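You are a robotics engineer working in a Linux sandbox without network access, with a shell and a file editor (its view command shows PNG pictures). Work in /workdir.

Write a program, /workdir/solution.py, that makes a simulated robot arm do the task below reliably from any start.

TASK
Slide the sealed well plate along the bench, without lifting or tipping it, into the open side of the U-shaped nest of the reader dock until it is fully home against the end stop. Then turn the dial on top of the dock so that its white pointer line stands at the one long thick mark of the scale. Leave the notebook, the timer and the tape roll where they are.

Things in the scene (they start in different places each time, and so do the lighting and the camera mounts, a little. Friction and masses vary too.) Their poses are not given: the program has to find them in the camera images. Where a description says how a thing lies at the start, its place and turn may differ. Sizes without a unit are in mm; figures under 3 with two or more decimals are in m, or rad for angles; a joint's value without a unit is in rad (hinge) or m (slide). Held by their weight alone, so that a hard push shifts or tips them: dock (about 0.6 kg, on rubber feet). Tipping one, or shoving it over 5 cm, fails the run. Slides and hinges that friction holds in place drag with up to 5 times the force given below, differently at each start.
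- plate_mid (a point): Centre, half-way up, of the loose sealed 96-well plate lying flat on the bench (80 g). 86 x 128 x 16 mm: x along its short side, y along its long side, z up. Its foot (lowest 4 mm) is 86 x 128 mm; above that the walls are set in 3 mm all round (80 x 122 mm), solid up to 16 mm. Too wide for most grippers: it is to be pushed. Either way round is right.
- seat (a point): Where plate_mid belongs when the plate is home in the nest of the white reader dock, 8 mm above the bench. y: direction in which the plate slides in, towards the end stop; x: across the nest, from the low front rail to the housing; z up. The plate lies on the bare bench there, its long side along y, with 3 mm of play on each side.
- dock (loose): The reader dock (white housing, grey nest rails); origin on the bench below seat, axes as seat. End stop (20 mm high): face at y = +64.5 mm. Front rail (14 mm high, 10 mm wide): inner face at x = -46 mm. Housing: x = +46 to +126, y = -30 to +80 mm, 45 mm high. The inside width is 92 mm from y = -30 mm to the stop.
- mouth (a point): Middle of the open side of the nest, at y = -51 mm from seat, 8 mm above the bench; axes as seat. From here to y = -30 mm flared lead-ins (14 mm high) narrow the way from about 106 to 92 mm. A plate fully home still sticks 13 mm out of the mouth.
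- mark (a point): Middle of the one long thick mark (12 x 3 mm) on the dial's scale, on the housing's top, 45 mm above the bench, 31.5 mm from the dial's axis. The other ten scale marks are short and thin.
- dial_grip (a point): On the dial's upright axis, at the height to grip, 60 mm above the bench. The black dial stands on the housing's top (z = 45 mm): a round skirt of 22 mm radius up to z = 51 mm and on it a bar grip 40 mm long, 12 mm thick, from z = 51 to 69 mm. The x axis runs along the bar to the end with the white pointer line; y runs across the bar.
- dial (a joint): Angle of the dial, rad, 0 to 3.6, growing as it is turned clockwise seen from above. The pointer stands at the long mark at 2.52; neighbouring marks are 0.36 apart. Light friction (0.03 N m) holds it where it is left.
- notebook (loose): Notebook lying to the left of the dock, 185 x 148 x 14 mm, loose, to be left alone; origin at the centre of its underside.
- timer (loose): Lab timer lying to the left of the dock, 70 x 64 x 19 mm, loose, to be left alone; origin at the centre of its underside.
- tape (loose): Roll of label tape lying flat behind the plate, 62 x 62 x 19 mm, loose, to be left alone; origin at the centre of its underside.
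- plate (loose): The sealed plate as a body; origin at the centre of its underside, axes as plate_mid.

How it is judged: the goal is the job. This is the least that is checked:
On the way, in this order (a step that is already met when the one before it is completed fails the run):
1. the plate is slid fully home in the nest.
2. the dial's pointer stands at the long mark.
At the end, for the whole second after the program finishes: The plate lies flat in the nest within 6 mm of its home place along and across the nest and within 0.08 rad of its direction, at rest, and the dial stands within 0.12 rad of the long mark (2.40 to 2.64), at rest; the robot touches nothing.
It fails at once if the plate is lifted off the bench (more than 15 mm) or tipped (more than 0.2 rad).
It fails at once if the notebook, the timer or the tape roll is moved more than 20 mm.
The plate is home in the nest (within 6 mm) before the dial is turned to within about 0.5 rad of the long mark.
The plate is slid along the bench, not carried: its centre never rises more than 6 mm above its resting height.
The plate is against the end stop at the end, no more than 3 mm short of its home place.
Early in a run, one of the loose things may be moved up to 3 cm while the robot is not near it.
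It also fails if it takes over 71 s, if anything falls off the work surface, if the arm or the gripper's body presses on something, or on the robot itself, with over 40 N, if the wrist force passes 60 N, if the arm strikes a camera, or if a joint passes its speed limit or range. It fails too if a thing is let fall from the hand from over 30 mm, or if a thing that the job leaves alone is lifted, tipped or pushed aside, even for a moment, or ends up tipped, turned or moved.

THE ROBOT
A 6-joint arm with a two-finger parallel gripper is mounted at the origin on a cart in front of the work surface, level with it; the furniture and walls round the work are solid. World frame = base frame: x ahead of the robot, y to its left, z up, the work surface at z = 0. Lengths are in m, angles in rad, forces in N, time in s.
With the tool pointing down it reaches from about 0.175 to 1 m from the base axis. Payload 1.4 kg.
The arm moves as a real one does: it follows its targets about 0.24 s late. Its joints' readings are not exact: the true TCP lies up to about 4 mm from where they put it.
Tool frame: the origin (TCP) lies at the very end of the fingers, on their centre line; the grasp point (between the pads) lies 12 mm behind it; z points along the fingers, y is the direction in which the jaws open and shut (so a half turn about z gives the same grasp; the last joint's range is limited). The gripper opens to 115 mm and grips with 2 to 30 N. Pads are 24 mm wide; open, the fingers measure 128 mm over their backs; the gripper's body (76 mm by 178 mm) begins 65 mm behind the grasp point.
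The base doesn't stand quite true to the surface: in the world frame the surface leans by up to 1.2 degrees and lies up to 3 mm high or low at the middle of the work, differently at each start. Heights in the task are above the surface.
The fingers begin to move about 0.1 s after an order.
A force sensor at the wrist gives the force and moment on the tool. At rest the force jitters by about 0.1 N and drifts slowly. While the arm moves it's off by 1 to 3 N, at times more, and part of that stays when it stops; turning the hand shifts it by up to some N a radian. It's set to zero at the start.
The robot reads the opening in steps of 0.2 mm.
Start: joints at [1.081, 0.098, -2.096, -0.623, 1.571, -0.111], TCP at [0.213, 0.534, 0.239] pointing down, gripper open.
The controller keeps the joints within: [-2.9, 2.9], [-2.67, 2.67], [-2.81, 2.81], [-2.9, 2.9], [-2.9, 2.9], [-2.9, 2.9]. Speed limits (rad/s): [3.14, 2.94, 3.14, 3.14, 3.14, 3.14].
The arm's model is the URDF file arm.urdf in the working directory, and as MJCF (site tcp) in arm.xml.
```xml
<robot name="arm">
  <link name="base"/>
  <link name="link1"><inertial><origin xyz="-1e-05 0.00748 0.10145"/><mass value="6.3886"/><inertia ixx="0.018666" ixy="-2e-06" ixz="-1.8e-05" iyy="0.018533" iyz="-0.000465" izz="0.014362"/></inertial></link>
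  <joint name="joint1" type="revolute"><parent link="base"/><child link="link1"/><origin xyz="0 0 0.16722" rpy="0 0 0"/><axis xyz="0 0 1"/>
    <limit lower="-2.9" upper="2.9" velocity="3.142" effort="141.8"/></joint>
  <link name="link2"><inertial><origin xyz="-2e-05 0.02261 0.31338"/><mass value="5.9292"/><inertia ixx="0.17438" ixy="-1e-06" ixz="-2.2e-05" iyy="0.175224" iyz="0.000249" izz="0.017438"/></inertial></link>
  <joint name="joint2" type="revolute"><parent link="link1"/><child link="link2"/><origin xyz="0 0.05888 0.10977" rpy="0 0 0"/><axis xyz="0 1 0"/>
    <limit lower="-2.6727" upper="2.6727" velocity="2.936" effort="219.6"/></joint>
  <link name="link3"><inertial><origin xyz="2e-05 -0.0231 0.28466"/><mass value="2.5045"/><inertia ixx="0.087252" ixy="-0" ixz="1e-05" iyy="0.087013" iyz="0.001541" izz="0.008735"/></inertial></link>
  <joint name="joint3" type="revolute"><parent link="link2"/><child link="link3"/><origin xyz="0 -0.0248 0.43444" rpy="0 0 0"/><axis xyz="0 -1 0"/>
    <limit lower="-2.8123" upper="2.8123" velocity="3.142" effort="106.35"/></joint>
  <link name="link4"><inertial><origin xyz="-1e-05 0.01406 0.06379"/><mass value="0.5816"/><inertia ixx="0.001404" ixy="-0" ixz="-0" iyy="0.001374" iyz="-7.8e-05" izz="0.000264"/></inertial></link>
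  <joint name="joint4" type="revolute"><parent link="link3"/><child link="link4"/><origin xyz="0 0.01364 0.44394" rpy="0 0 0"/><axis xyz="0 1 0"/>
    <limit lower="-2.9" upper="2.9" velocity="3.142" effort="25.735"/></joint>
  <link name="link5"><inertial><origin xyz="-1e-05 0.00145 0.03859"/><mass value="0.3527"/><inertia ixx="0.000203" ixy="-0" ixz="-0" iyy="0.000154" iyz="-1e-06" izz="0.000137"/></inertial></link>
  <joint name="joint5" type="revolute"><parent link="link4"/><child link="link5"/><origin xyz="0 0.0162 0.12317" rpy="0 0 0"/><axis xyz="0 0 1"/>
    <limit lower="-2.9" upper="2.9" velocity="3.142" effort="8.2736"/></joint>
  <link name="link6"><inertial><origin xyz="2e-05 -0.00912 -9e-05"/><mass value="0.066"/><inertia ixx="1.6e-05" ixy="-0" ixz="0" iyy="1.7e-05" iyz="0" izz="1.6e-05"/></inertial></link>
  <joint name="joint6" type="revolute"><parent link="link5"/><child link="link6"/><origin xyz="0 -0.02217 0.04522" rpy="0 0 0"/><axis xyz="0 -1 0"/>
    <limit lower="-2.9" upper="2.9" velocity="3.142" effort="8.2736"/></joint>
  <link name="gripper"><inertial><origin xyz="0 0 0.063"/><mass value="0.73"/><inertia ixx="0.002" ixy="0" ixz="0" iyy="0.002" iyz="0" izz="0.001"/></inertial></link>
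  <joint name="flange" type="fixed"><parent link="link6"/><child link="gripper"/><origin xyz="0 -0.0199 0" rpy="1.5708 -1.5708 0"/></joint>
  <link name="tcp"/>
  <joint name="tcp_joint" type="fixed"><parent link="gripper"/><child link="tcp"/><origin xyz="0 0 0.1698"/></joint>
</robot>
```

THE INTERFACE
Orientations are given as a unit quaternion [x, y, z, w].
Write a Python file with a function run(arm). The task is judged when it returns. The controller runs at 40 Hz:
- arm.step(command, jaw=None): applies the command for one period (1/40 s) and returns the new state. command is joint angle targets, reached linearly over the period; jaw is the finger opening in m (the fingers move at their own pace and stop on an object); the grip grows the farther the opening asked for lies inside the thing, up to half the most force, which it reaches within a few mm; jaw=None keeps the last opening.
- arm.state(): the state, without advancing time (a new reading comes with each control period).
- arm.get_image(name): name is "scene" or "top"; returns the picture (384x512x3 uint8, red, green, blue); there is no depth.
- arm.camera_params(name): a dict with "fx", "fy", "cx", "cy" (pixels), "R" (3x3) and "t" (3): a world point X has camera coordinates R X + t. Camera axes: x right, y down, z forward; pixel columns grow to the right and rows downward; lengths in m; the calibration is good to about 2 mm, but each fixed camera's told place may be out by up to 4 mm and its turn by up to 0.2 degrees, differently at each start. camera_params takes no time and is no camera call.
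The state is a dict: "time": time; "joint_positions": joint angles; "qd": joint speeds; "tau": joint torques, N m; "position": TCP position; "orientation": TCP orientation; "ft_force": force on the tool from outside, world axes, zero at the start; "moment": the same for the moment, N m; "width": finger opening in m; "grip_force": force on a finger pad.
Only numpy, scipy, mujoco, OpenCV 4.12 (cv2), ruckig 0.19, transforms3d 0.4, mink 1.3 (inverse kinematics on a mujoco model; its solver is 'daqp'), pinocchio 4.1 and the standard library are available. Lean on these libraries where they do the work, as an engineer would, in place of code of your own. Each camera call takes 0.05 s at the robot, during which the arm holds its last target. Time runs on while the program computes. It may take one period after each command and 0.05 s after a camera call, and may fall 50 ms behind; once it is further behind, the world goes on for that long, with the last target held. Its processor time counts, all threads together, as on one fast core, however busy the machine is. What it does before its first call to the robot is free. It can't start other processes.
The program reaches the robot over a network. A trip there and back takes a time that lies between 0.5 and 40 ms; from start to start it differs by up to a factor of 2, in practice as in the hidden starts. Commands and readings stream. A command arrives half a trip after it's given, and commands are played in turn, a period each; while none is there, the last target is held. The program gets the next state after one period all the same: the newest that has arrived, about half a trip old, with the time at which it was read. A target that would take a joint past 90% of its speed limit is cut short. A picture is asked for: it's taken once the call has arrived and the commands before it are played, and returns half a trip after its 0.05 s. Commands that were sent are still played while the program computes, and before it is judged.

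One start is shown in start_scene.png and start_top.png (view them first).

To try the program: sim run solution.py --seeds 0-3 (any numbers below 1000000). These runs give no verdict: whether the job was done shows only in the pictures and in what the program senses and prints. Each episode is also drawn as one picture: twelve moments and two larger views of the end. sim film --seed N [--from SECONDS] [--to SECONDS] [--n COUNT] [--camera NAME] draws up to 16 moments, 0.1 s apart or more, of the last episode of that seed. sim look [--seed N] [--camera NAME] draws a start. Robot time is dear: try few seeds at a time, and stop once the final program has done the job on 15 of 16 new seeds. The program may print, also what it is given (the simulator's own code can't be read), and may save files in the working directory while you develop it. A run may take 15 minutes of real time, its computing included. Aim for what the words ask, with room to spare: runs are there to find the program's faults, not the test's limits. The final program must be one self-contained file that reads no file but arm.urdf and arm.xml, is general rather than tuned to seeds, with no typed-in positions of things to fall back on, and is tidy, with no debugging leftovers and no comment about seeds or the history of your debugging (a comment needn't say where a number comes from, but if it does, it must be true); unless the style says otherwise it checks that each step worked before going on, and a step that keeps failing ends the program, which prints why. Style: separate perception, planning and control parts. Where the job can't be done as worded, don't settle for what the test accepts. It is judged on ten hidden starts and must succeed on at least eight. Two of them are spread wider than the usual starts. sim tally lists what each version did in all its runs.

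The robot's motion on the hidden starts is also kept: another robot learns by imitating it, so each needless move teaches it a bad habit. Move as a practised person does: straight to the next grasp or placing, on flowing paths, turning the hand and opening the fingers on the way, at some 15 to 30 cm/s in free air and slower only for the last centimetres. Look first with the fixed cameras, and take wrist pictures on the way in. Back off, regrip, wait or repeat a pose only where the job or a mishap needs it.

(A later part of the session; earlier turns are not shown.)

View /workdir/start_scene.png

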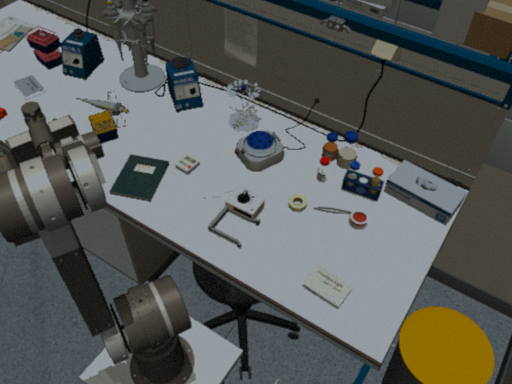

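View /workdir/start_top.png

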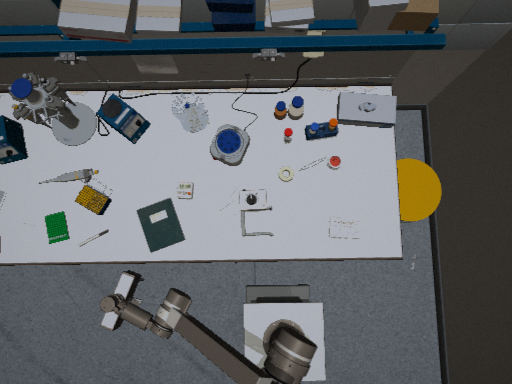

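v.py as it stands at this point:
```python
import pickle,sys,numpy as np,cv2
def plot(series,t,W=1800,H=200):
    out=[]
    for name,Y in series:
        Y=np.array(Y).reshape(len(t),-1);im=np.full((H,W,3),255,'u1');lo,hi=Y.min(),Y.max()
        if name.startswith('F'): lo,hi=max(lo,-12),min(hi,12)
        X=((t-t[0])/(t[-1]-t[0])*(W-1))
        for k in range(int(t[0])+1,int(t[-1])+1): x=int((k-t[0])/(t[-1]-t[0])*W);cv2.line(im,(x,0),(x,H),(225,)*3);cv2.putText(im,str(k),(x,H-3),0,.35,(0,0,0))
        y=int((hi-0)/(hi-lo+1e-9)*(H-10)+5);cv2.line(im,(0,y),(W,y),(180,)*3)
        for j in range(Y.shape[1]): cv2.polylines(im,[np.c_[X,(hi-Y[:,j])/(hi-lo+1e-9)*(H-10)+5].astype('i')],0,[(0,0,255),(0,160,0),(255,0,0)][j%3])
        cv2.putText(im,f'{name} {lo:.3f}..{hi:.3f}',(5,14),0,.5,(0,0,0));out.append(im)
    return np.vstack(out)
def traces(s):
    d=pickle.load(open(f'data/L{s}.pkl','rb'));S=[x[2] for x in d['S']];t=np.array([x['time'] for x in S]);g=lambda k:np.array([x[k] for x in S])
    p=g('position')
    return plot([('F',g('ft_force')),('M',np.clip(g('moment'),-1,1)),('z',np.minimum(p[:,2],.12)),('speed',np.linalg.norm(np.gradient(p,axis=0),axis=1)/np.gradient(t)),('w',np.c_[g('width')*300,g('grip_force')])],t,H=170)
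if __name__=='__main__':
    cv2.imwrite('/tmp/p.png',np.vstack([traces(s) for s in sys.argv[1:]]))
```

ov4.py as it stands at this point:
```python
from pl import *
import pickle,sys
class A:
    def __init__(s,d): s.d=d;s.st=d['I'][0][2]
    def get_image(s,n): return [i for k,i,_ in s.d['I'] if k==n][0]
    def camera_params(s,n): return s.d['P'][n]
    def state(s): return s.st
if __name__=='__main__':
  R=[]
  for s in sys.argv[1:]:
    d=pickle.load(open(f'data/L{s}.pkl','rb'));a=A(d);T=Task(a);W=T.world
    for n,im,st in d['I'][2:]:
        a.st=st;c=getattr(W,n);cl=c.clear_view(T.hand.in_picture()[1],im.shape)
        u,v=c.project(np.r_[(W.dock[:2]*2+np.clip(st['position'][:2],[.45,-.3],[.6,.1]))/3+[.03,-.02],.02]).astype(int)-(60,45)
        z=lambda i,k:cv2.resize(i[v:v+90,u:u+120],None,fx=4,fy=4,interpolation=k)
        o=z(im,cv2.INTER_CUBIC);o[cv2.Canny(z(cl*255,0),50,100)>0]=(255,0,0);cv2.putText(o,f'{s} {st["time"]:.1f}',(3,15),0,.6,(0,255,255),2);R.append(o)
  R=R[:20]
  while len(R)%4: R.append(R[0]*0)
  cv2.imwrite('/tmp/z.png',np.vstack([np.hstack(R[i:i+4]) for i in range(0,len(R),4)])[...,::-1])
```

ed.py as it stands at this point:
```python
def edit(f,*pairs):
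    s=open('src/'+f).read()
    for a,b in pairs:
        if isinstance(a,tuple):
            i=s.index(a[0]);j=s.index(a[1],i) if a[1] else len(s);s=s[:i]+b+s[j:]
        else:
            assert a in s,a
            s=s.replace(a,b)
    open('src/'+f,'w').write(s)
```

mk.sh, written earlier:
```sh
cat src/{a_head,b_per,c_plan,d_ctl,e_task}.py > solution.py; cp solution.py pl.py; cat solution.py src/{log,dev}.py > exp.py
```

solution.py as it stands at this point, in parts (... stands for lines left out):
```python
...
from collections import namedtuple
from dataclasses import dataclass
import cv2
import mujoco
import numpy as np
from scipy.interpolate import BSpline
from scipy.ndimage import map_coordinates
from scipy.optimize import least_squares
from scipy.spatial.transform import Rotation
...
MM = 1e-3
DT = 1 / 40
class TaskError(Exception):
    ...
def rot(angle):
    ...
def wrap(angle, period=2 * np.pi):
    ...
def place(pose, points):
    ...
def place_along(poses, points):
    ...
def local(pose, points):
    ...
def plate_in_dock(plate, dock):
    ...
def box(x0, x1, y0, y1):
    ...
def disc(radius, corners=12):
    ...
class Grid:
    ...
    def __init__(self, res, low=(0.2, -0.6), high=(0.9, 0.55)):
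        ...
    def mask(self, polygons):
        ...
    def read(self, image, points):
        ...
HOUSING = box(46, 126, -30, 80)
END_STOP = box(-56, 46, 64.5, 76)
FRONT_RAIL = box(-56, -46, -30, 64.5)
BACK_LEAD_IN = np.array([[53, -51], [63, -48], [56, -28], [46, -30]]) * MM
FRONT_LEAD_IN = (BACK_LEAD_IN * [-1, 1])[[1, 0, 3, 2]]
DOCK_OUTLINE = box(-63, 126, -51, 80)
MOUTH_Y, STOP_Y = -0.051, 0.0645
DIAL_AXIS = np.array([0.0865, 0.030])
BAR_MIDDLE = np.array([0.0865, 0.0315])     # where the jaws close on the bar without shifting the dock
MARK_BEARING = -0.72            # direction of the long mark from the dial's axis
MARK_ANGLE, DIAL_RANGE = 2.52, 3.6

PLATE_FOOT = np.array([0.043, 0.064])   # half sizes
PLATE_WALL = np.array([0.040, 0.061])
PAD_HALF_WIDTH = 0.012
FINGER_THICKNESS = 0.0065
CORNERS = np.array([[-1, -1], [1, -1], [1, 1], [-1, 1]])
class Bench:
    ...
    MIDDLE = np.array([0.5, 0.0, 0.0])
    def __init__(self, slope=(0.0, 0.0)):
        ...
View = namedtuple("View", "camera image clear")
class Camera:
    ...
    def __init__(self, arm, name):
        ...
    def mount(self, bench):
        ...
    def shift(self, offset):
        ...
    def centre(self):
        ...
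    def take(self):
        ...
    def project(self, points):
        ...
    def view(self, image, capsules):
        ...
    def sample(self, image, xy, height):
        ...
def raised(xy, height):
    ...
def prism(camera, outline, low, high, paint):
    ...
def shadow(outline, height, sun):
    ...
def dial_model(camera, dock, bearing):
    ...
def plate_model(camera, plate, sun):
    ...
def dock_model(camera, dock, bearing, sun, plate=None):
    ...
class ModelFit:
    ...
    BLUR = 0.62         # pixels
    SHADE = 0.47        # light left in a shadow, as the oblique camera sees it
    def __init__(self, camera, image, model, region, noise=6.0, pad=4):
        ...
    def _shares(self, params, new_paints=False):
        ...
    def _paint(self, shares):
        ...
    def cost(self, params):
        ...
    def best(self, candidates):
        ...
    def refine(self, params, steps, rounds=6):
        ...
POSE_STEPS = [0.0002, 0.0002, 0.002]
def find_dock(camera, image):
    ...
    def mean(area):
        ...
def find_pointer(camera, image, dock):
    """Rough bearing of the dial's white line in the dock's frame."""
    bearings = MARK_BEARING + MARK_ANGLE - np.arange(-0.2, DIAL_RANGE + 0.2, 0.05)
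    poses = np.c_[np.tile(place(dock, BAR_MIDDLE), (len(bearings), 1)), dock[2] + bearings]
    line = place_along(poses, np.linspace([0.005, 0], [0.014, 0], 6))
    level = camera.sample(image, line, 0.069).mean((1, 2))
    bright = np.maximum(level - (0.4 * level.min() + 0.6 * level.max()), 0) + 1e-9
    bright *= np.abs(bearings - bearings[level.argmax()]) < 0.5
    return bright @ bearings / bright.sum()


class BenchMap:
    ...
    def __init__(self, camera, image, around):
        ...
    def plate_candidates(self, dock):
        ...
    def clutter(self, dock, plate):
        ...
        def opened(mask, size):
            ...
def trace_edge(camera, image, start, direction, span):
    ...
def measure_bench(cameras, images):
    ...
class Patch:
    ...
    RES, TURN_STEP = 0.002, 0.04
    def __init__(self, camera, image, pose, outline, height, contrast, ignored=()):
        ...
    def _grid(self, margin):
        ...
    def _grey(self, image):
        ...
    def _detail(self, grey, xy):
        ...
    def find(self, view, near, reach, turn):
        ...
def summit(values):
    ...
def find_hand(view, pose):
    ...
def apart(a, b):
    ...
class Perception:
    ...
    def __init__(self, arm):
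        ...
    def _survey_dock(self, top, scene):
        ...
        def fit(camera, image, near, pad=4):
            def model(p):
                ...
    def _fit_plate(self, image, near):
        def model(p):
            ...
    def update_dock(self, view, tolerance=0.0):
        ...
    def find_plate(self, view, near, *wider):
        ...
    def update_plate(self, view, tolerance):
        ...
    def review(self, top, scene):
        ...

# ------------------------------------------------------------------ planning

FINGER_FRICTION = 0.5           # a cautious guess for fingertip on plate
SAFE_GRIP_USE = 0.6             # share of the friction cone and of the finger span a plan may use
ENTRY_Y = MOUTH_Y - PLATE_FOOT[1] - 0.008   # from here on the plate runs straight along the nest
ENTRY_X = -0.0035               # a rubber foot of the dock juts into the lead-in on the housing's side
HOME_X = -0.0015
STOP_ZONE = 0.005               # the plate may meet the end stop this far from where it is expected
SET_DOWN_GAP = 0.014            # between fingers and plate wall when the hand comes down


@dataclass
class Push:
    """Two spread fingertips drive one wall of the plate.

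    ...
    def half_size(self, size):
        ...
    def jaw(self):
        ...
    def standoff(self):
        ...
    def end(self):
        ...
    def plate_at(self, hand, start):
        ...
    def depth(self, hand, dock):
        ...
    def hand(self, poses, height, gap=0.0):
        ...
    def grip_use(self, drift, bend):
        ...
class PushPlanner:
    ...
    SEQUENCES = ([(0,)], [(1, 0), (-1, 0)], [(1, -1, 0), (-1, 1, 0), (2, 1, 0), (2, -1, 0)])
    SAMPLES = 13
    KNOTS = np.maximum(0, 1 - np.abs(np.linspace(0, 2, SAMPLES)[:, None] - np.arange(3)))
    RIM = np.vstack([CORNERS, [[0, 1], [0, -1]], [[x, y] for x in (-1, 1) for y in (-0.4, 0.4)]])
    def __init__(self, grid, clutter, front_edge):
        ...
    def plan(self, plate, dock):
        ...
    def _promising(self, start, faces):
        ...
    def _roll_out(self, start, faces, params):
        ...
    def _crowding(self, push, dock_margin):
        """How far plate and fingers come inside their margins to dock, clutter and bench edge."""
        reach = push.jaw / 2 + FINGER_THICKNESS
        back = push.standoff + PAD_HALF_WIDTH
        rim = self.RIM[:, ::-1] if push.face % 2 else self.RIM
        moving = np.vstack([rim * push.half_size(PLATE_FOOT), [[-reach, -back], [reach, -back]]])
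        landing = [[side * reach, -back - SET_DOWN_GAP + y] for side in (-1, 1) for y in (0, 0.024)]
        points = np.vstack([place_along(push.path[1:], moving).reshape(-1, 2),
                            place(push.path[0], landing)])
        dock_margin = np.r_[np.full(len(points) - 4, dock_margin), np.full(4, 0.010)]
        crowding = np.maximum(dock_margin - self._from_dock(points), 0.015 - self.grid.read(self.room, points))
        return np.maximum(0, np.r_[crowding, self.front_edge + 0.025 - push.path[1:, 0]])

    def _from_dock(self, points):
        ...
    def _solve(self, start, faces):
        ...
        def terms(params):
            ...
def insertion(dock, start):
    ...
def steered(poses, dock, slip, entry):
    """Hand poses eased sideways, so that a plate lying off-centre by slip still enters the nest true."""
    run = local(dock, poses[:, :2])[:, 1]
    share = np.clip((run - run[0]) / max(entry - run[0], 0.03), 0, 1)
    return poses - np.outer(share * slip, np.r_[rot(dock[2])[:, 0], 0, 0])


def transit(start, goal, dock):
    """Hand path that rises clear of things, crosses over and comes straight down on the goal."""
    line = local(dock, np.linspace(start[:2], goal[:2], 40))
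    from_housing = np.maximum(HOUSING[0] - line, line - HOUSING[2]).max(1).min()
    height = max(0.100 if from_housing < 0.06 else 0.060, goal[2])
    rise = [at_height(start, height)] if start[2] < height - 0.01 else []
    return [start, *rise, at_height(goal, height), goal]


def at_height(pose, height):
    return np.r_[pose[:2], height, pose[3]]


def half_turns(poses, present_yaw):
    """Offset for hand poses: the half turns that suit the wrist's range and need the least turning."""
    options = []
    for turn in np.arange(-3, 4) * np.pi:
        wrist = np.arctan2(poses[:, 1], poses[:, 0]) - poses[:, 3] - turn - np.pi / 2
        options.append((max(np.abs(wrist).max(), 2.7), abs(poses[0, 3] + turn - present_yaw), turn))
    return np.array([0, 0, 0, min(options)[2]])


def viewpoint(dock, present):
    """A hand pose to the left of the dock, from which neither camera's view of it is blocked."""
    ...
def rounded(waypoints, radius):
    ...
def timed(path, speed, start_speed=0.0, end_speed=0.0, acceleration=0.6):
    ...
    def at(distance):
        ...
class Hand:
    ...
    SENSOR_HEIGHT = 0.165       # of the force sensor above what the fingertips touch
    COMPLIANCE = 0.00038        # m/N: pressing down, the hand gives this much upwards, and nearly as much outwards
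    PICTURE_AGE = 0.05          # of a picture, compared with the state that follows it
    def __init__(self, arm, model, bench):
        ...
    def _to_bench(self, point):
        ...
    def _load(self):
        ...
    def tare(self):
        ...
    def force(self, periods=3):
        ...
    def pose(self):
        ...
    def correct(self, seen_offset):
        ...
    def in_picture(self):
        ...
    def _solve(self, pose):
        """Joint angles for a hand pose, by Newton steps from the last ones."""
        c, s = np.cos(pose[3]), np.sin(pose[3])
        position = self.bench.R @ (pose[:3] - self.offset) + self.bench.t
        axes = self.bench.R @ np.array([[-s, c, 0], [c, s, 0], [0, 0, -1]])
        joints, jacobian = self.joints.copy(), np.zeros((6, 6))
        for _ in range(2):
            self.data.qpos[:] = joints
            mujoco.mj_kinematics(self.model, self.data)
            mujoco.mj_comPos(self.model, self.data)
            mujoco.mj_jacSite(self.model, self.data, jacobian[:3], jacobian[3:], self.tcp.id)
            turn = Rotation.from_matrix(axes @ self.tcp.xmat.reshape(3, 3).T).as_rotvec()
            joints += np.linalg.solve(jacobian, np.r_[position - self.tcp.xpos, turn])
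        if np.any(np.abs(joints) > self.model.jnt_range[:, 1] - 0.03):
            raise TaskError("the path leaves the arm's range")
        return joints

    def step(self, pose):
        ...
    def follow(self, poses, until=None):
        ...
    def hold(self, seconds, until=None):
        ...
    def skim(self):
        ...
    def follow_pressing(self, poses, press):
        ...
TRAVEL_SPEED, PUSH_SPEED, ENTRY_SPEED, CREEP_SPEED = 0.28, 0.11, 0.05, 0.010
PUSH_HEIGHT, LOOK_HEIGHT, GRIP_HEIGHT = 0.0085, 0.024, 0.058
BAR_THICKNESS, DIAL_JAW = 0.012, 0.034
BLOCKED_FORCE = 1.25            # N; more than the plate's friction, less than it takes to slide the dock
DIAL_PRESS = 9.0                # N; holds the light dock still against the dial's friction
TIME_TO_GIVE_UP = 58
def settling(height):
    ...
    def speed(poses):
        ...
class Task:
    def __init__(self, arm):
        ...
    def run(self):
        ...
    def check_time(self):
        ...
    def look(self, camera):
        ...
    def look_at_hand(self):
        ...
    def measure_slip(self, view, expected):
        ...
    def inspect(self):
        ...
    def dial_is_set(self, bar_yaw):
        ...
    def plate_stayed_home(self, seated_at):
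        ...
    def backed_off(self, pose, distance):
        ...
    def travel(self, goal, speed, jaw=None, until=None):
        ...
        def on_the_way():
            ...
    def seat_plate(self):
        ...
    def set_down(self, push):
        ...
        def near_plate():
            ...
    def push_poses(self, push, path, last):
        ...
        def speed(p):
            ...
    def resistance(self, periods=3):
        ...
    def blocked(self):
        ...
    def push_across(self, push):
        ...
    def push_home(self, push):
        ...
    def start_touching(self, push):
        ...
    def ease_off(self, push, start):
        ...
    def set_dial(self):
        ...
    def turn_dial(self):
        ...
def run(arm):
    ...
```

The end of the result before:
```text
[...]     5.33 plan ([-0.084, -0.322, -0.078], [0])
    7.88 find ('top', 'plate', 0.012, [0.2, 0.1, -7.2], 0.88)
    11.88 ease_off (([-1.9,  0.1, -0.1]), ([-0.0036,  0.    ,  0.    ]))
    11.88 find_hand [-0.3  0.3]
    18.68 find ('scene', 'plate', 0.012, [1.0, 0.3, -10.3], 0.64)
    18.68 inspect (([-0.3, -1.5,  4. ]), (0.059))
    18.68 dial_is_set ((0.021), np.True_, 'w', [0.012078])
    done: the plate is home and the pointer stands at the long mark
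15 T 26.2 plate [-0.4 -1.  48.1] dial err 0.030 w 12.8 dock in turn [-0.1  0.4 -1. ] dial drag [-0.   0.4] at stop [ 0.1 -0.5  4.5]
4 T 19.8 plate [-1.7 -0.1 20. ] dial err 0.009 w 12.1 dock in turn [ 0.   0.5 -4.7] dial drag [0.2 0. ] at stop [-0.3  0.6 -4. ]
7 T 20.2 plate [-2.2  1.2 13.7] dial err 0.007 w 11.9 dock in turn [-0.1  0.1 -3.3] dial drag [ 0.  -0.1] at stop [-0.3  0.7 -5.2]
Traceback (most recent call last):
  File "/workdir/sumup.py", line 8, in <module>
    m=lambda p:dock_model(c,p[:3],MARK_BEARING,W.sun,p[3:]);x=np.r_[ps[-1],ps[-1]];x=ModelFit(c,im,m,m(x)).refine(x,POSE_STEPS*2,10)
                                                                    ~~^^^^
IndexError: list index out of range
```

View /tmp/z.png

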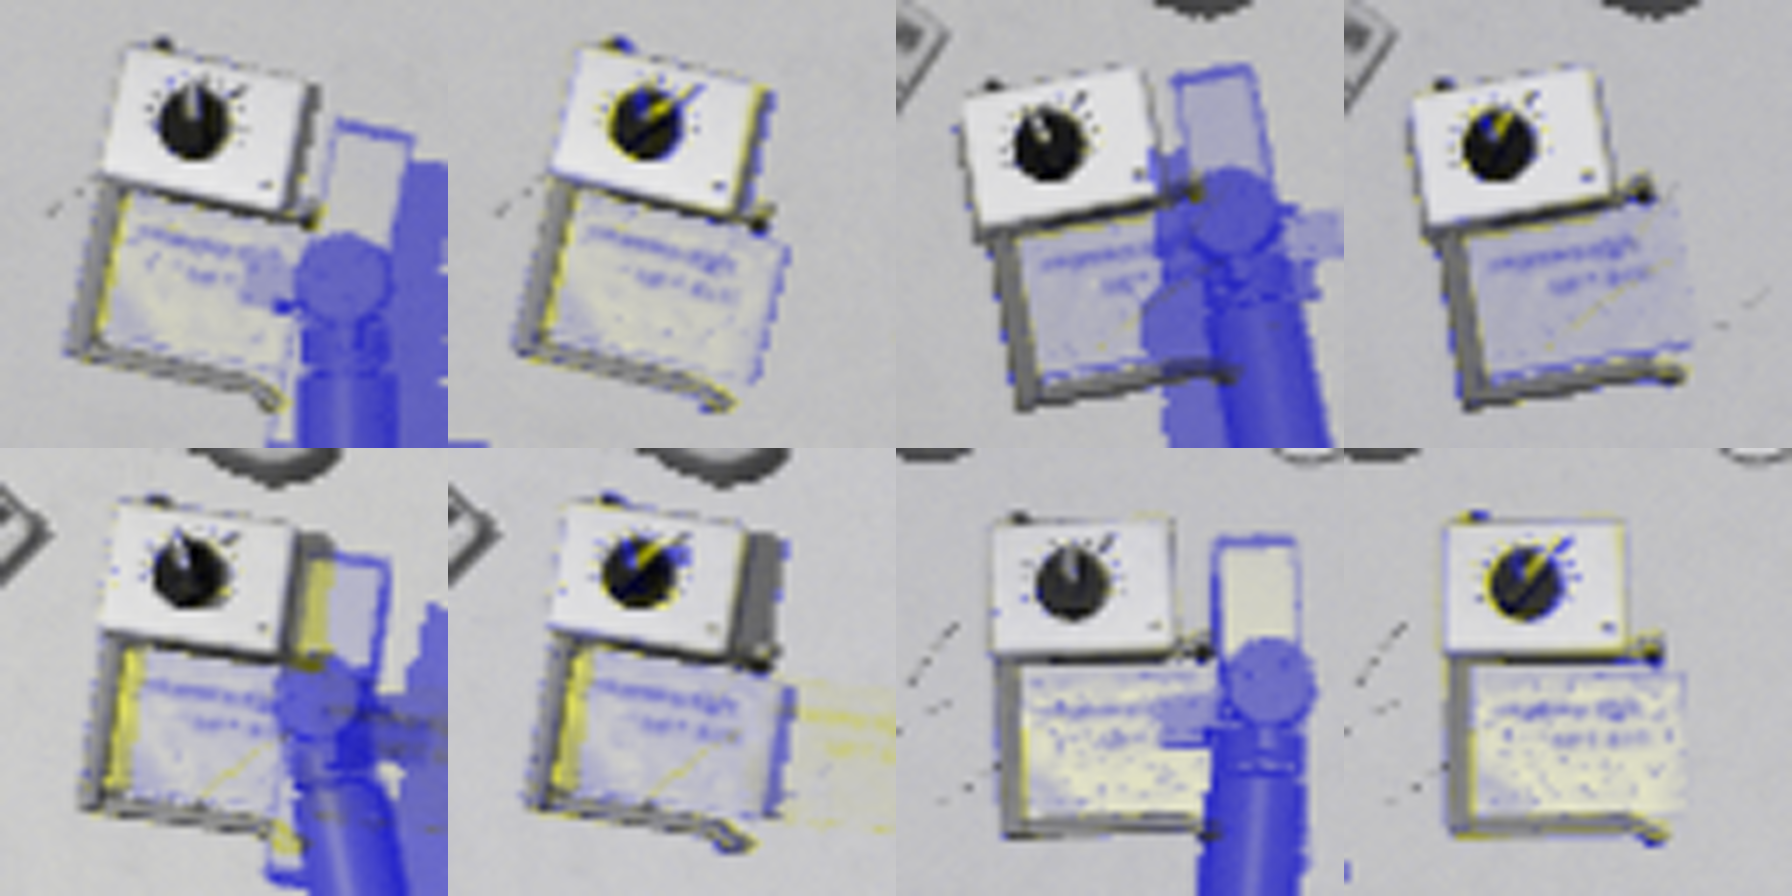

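```bash
cd /workdir; python v.py 15 4; python - <<'E'
from ov4 import *
np.set_printoptions(linewidth=200,suppress=True,precision=2)
for s in(14,11,4,7,17,15):
    d=pickle.load(open(f'data/L{s}.pkl','rb'));S=[x[2] for x in d['S']];q=np.array([x['joint_positions'] for x in S]);r=np.array([np.linalg.norm(x['position'][:2]) for x in S])
    print(s,q.min(0),q.max(0),r.min(),S[r.argmin()]['position'],d['S'][-1][0])
    if s!=14:
        g=np.array([x['grip_force'] for x in S]);i=np.argmax(g>10);print('  Mz',np.array([x['moment'][2] for x in S[i-2:i+40:3]]),np.array([x['width']*1e3 for x in S[i-2:i+80:6]]))
    if s==11: print(np.array([x['tau'] for x in S[r.argmin()-60:r.argmin()+60:10]]))
a=A(d);H=Task(a).hand
for h in(.008,.06,.1,.2):
    o=[]
    for r in(.36,.35,.34,.33,.32,.31):
        H.joints=np.array([0,0,-2.6,-1,1.57,-1.5]);H.model.jnt_range[:]=9
        for _ in range(4): H.joints=H._solve(np.array([r,0,h,0.]))
        o.append(H.joints[2])
    print(h,np.array(o),H.joints)
E
```

View /tmp/p.png

```text
14 [ 0.42 -0.38 -2.71 -0.76  1.57 -0.33] [ 1.08  0.1  -2.1  -0.62  1.57 -0.11] 0.33375736883689494 [0.27 0.19 0.16] [ 0.21 -0.42 -2.78 -0.79  1.57 -0.45]
11 [-0.5  -0.19 -2.7  -1.62  1.56 -2.51] [ 1.08  0.5  -2.1  -0.62  1.57 -0.11] 0.36161776301859133 [0.35 0.09 0.12] [ 0.89 -0.03 -2.42 -0.82  1.56 -1.88]
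  Mz [-0.08 -0.09 -0.08 -0.08 -0.08  0.11  0.13  0.13  0.13  0.13  0.13  0.13  0.13  0.14] [16.84 12.26 11.89 11.89 11.89 11.89 11.89 11.89 11.89 11.89 18.3  32.94 34.04 34.04]
[[ -5.35 -25.26   9.07  -2.6   -0.13  -0.16]
 [ -4.04 -16.18  11.94  -2.57  -0.12  -0.15]
 [ -4.02 -11.25  12.19  -2.57  -0.11  -0.15]
 [ -4.19  -6.85  12.05  -2.58  -0.08  -0.16]
 [ -4.13  -2.62  11.85  -2.63   0.07  -0.16]
 [ -3.72   8.59  11.52  -2.63   0.09  -0.16]
 [ -0.97  -7.16   9.6   -2.69   0.09  -0.15]
 [ -5.25   6.41  12.58  -2.65   0.07  -0.16]
 [ -0.95  -6.56  10.47  -2.53   0.09  -0.15]
 [ -0.56 -11.51   9.18  -2.51   0.11  -0.14]
 [ -0.56 -11.52   8.07  -2.58   0.11  -0.14]
 [  1.15 -11.75   5.54  -2.67   0.13  -0.12]]
4 [-0.47 -0.05 -2.5  -1.44  1.55 -0.16] [ 1.08  0.61 -2.09 -0.62  1.57  1.78] 0.4465567080748774 [ 0.44 -0.06  0.01] [ 0.67  0.06 -2.32 -0.81  1.55  1.06]
  Mz [0.   0.1  0.09 0.08 0.08 0.09 0.09 0.09 0.11 0.1  0.11 0.12 0.13 0.13] [19.21 13.18 13.18 12.63 12.44 12.44 12.26 12.26 12.08 12.08 12.08 19.58 33.12 34.04]
7 [-0.3  -0.11 -2.65 -1.42  1.57 -0.82] [ 1.08  0.6  -1.92 -0.62  1.59  1.76] 0.38709117671531407 [0.36 0.14 0.12] [ 0.7   0.19 -2.14 -0.78  1.58  1.03]
  Mz [-0.    0.04  0.05  0.05  0.05  0.05  0.05  0.05  0.06  0.06  0.06  0.05  0.05  0.06] [18.12 12.08 12.08 11.89 11.89 11.89 11.89 11.89 11.89 11.89 11.89 17.39 32.76 33.86]
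17 [-0.76 -0.3  -2.71 -1.3   1.57 -2.2 ] [ 1.08  0.6  -1.94 -0.62  1.59  0.81] 0.34877120283866664 [0.34 0.09 0.15] [ 0.49  0.19 -2.16 -0.79  1.57  0.8 ]
  Mz [0.01 0.1  0.11 0.11 0.1  0.12 0.11 0.11 0.13 0.12 0.13 0.12 0.13 0.12] [19.21 13.18 12.81 12.63 12.44 12.44 12.26 12.26 12.08 12.08 12.08 23.06 33.49 34.04]
15 [-0.66 -0.16 -2.57 -1.44  1.57 -2.42] [ 1.08  0.72 -1.91 -0.62  1.59  2.01] 0.40620569344366597 [0.37 0.16 0.16] [ 0.17  0.2  -2.44 -1.07  1.59  1.96]
  Mz [-0.01  0.11  0.1   0.1   0.1   0.12  0.12  0.14  0.14  0.14  0.13  0.14  0.13  0.14] [19.21 13.54 13.54 13.18 13.36 13.36 12.99 12.99 12.99 12.81 12.81 12.81 12.81 27.45]
0.008 [-2.7  -2.72 -2.74 -2.76 -2.79 -2.81] [-0.22  0.49 -2.81 -1.72  1.59 -1.79]
0.06 [-2.71 -2.74 -2.76 -2.79 -2.81 -2.83] [-0.23  0.11 -2.83 -1.37  1.59 -1.8 ]
0.1 [-2.71 -2.73 -2.75 -2.78 -2.8  -2.82] [-0.23 -0.17 -2.82 -1.08  1.59 -1.8 ]
0.2 [-2.61 -2.63 -2.65 -2.67 -2.68 -2.7 ] [-0.23 -0.61 -2.7  -0.51  1.59 -1.81]
```

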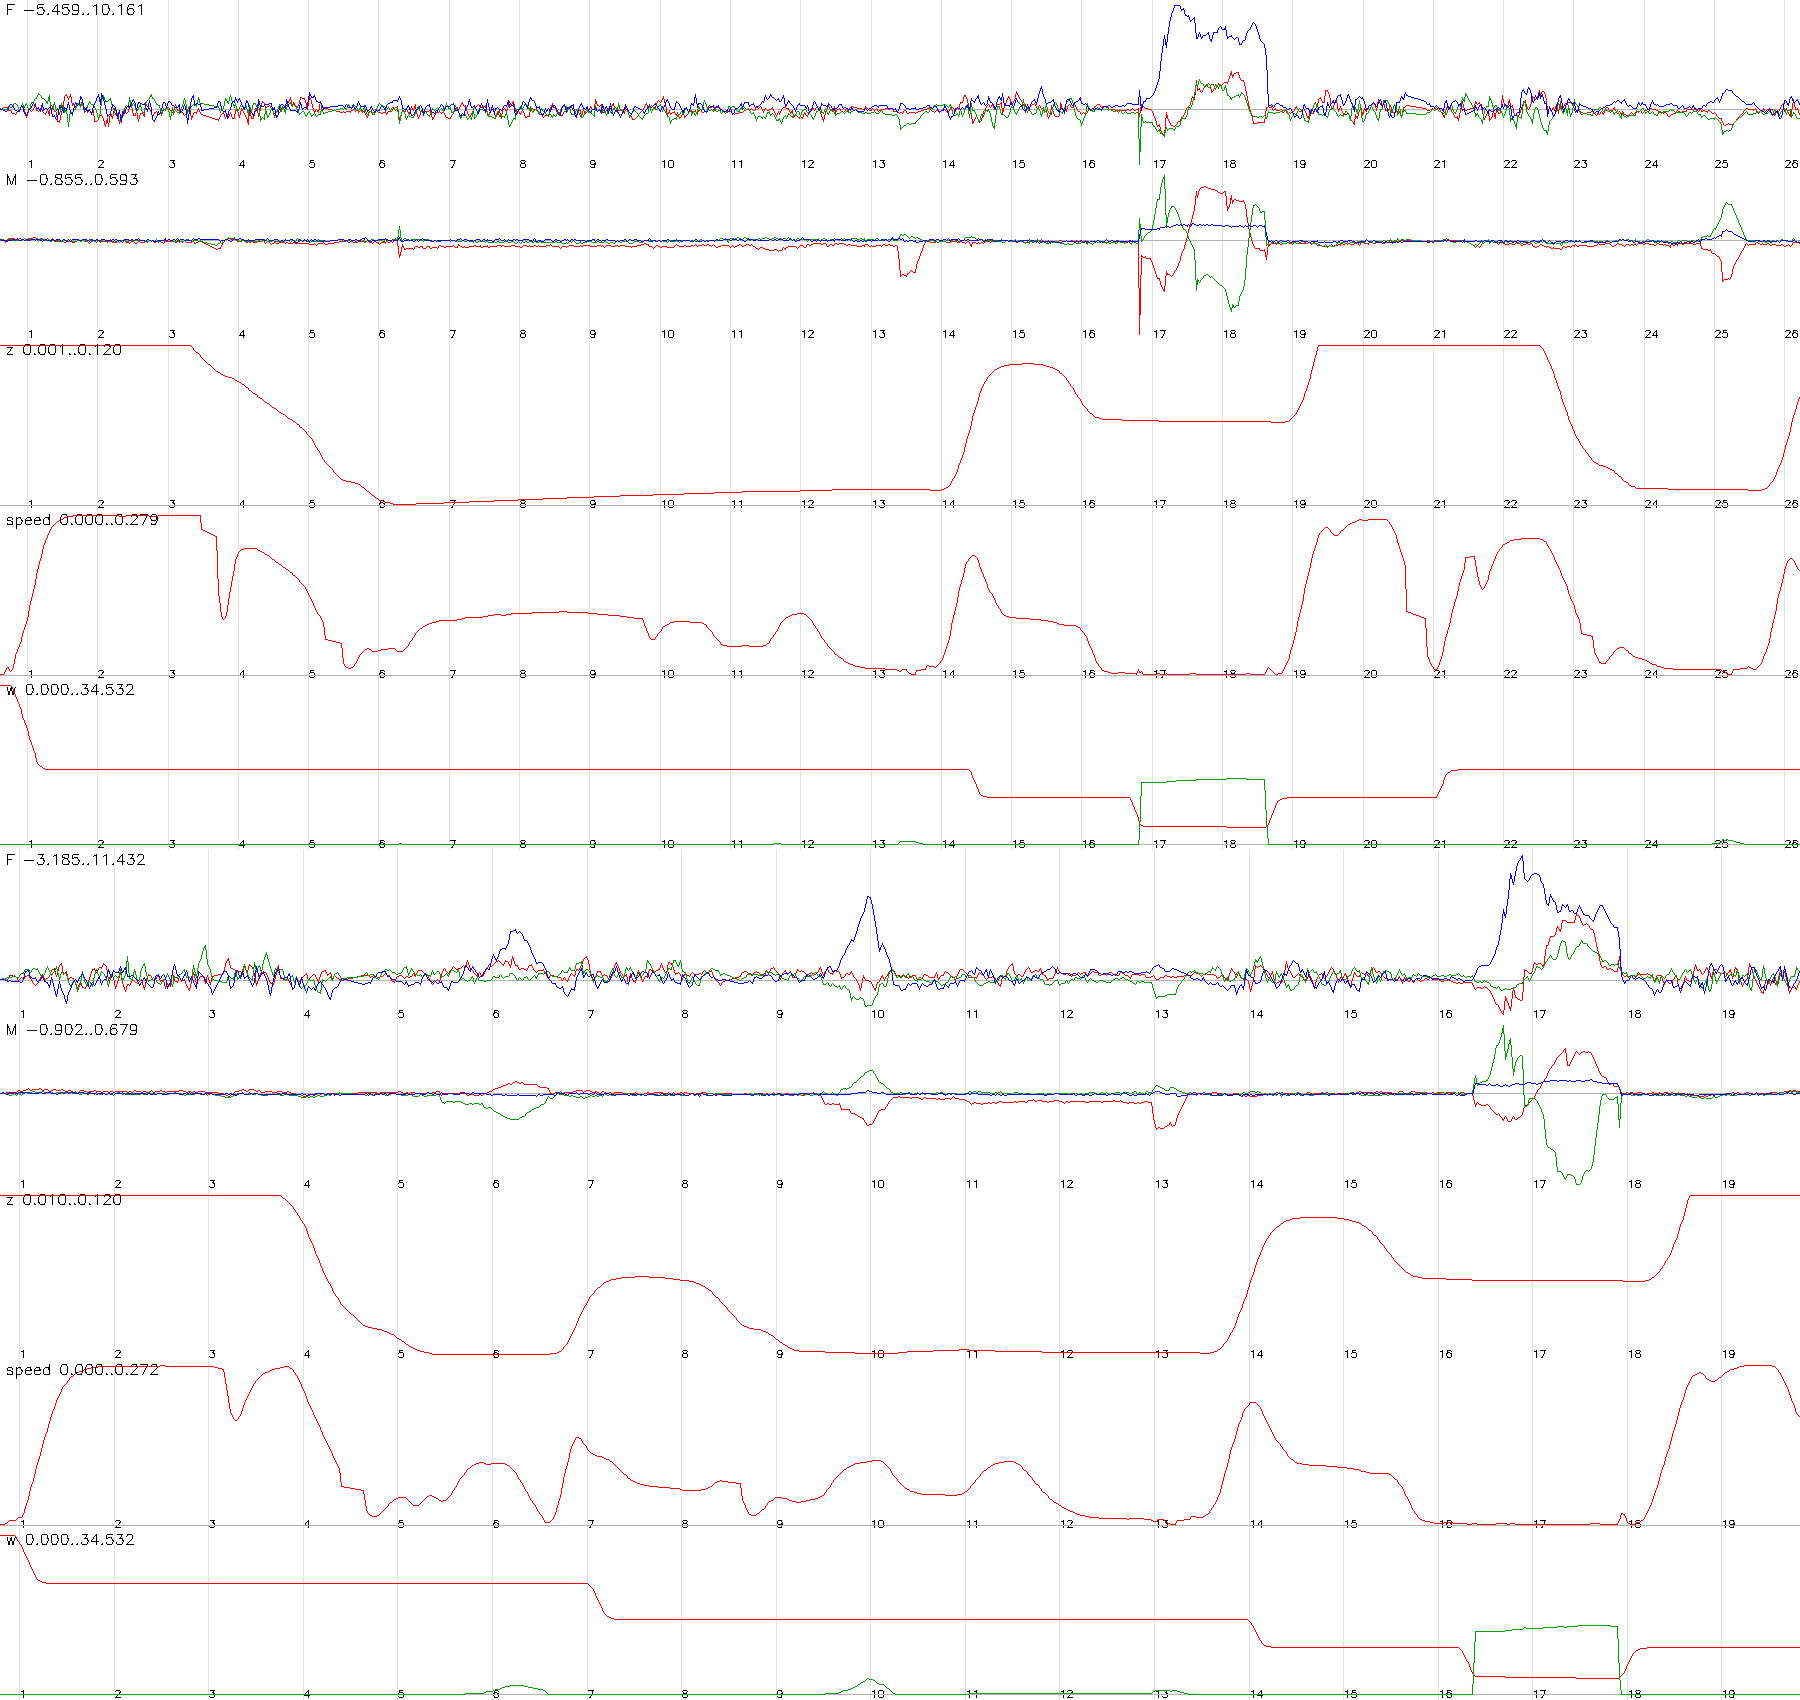

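```bash
cd /workdir; python - <<'E'
from ed import edit
edit('a_head.py',("[0.0865, 0.0315]","[0.0865, 0.031]"))
edit('b_per.py',("np.tile(place(dock, BAR_MIDDLE), (len(bearings)","np.tile(place(dock, DIAL_AXIS), (len(bearings)"))
edit('c_plan.py',(("def transit","def at_height"),'''def transit(start, goal, dock):
    """Hand waypoints that rise clear of things, cross over and come straight down on the goal."""
    line = np.linspace(start[:2], goal[:2], 41)
    radius = np.linalg.norm(line, axis=1)
    arc = np.linspace(radius[0], radius[-1], 41)
    too_near = min(NEAREST_REACH + 0.05, radius[0], radius[-1]) - radius
    bow = max(0.0, (too_near / np.maximum(arc - radius, 1e-6)).max())
    line *= (1 + bow * (arc / radius - 1))[:, None]

    beside = local(dock, line)
    from_housing = np.maximum(HOUSING[0] - beside, beside - HOUSING[2]).max(1).min()
    height = max(0.100 if from_housing < 0.06 else 0.060, goal[2])
    crossing = np.linspace(start if start[2] > height - 0.01 else at_height(start, height), at_height(goal, height), 41)
    crossing[:, :2] = line
    legs = max(int(np.linalg.norm(goal[:2] - start[:2]) / 0.1), 1) if bow > 0.01 else 1
    return [start, *crossing[np.linspace(0, 40, legs + 1).astype(int)], goal]


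'''),
("HOME_X = -0.0015\n","HOME_X = -0.0015\nNEAREST_REACH = 0.34            # nearer to the base, low over the bench, the elbow runs out of range\n"),
("        return np.maximum(0, np.r_[crowding, self.front_edge + 0.025 - push.path[1:, 0]])","""        hand = np.vstack([push.hand(push.path[:1], 0, SET_DOWN_GAP), push.hand(push.path[1:], 0)])
        return np.maximum(0, np.r_[crowding, self.front_edge + 0.025 - push.path[1:, 0],
                                   NEAREST_REACH - np.hypot(hand[:, 0], hand[:, 1])])"""),
("margins to dock, clutter and bench edge.","margins to dock, clutter, bench edge and base."))
edit('d_ctl.py',(("        if np.any(np.abs(joints)","    def step"),'''        limit = self.model.jnt_range[:, 1] - 0.02
        if np.any(np.abs(joints) > limit + 0.05):
            raise TaskError("the path leaves the arm's range")
        return np.clip(joints, -limit, limit)

'''))
E
bash mk.sh; cat solution.py > probe.py; cat >> probe.py <<'E'

def run(arm):
    T=Task(arm);H=T.hand;W=T.world;o=[]
    for xy in (place(W.dock,[0,0.]),W.plate[:2]+[0,-.13]):
        T.travel(np.r_[xy,.011,0.],settling(.011),.02);H.hold(.2)
        while H.state['grip_force']<.3 and H.target[2]>-.012: H.step(H.target-[0,0,.008*DT,0])
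        o.append(H.pose[2]*1e3);H.target[2]=H.pose[2]+.003;H.speed=0
    H.follow(np.linspace(H.target,H.target+[0,0,.01,0],5))
    print('touch',np.round(o,1),np.degrees(W.bench.R[2,:2]).round(2))
E
sim run probe.py --seeds 20-27 | grep -e touch -e wrist -e rror
```

```text
  peaks (forces smoothed over 0.04 s; joint_speed as a share of its limit): {'wrist_N': 24.9, 'joint_speed': 0.28}
    touch [2.2 3.4] [ 0.67 -0.56]
  peaks (forces smoothed over 0.04 s; joint_speed as a share of its limit): {'wrist_N': 19.95, 'joint_speed': 0.23}
    touch [5. 6.] [-0.43 -0.39]
  peaks (forces smoothed over 0.04 s; joint_speed as a share of its limit): {'wrist_N': 26.05, 'joint_speed': 0.23}
    touch [1.  1.8] [-0.06 -0.25]
  peaks (forces smoothed over 0.04 s; joint_speed as a share of its limit): {'wrist_N': 25.8, 'joint_speed': 0.25}
    touch [5.  4.6] [ 0.93 -0.54]
  peaks (forces smoothed over 0.04 s; joint_speed as a share of its limit): {'wrist_N': 22.18, 'joint_speed': 0.24}
    touch [ 0.5 -0.1] [0.53 0.76]
seed 25: stopped at 0.18 s: the program stopped with an error, or used up its computing time (0.18 s)
  peaks (forces smoothed over 0.04 s; joint_speed as a share of its limit): {'wrist_N': 0.02, 'joint_speed': 0.0}
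        raise TaskError("the dock is not to be seen")
    program.TaskError: the dock is not to be seen
  peaks (forces smoothed over 0.04 s; joint_speed as a share of its limit): {'wrist_N': 26.15, 'joint_speed': 0.23}
    touch [0.2 0.3] [ 0.53 -0.56]
  peaks (forces smoothed over 0.04 s; joint_speed as a share of its limit): {'wrist_N': 24.47, 'joint_speed': 0.25}
    touch [1.4 2.2] [0.36 0.91]
```

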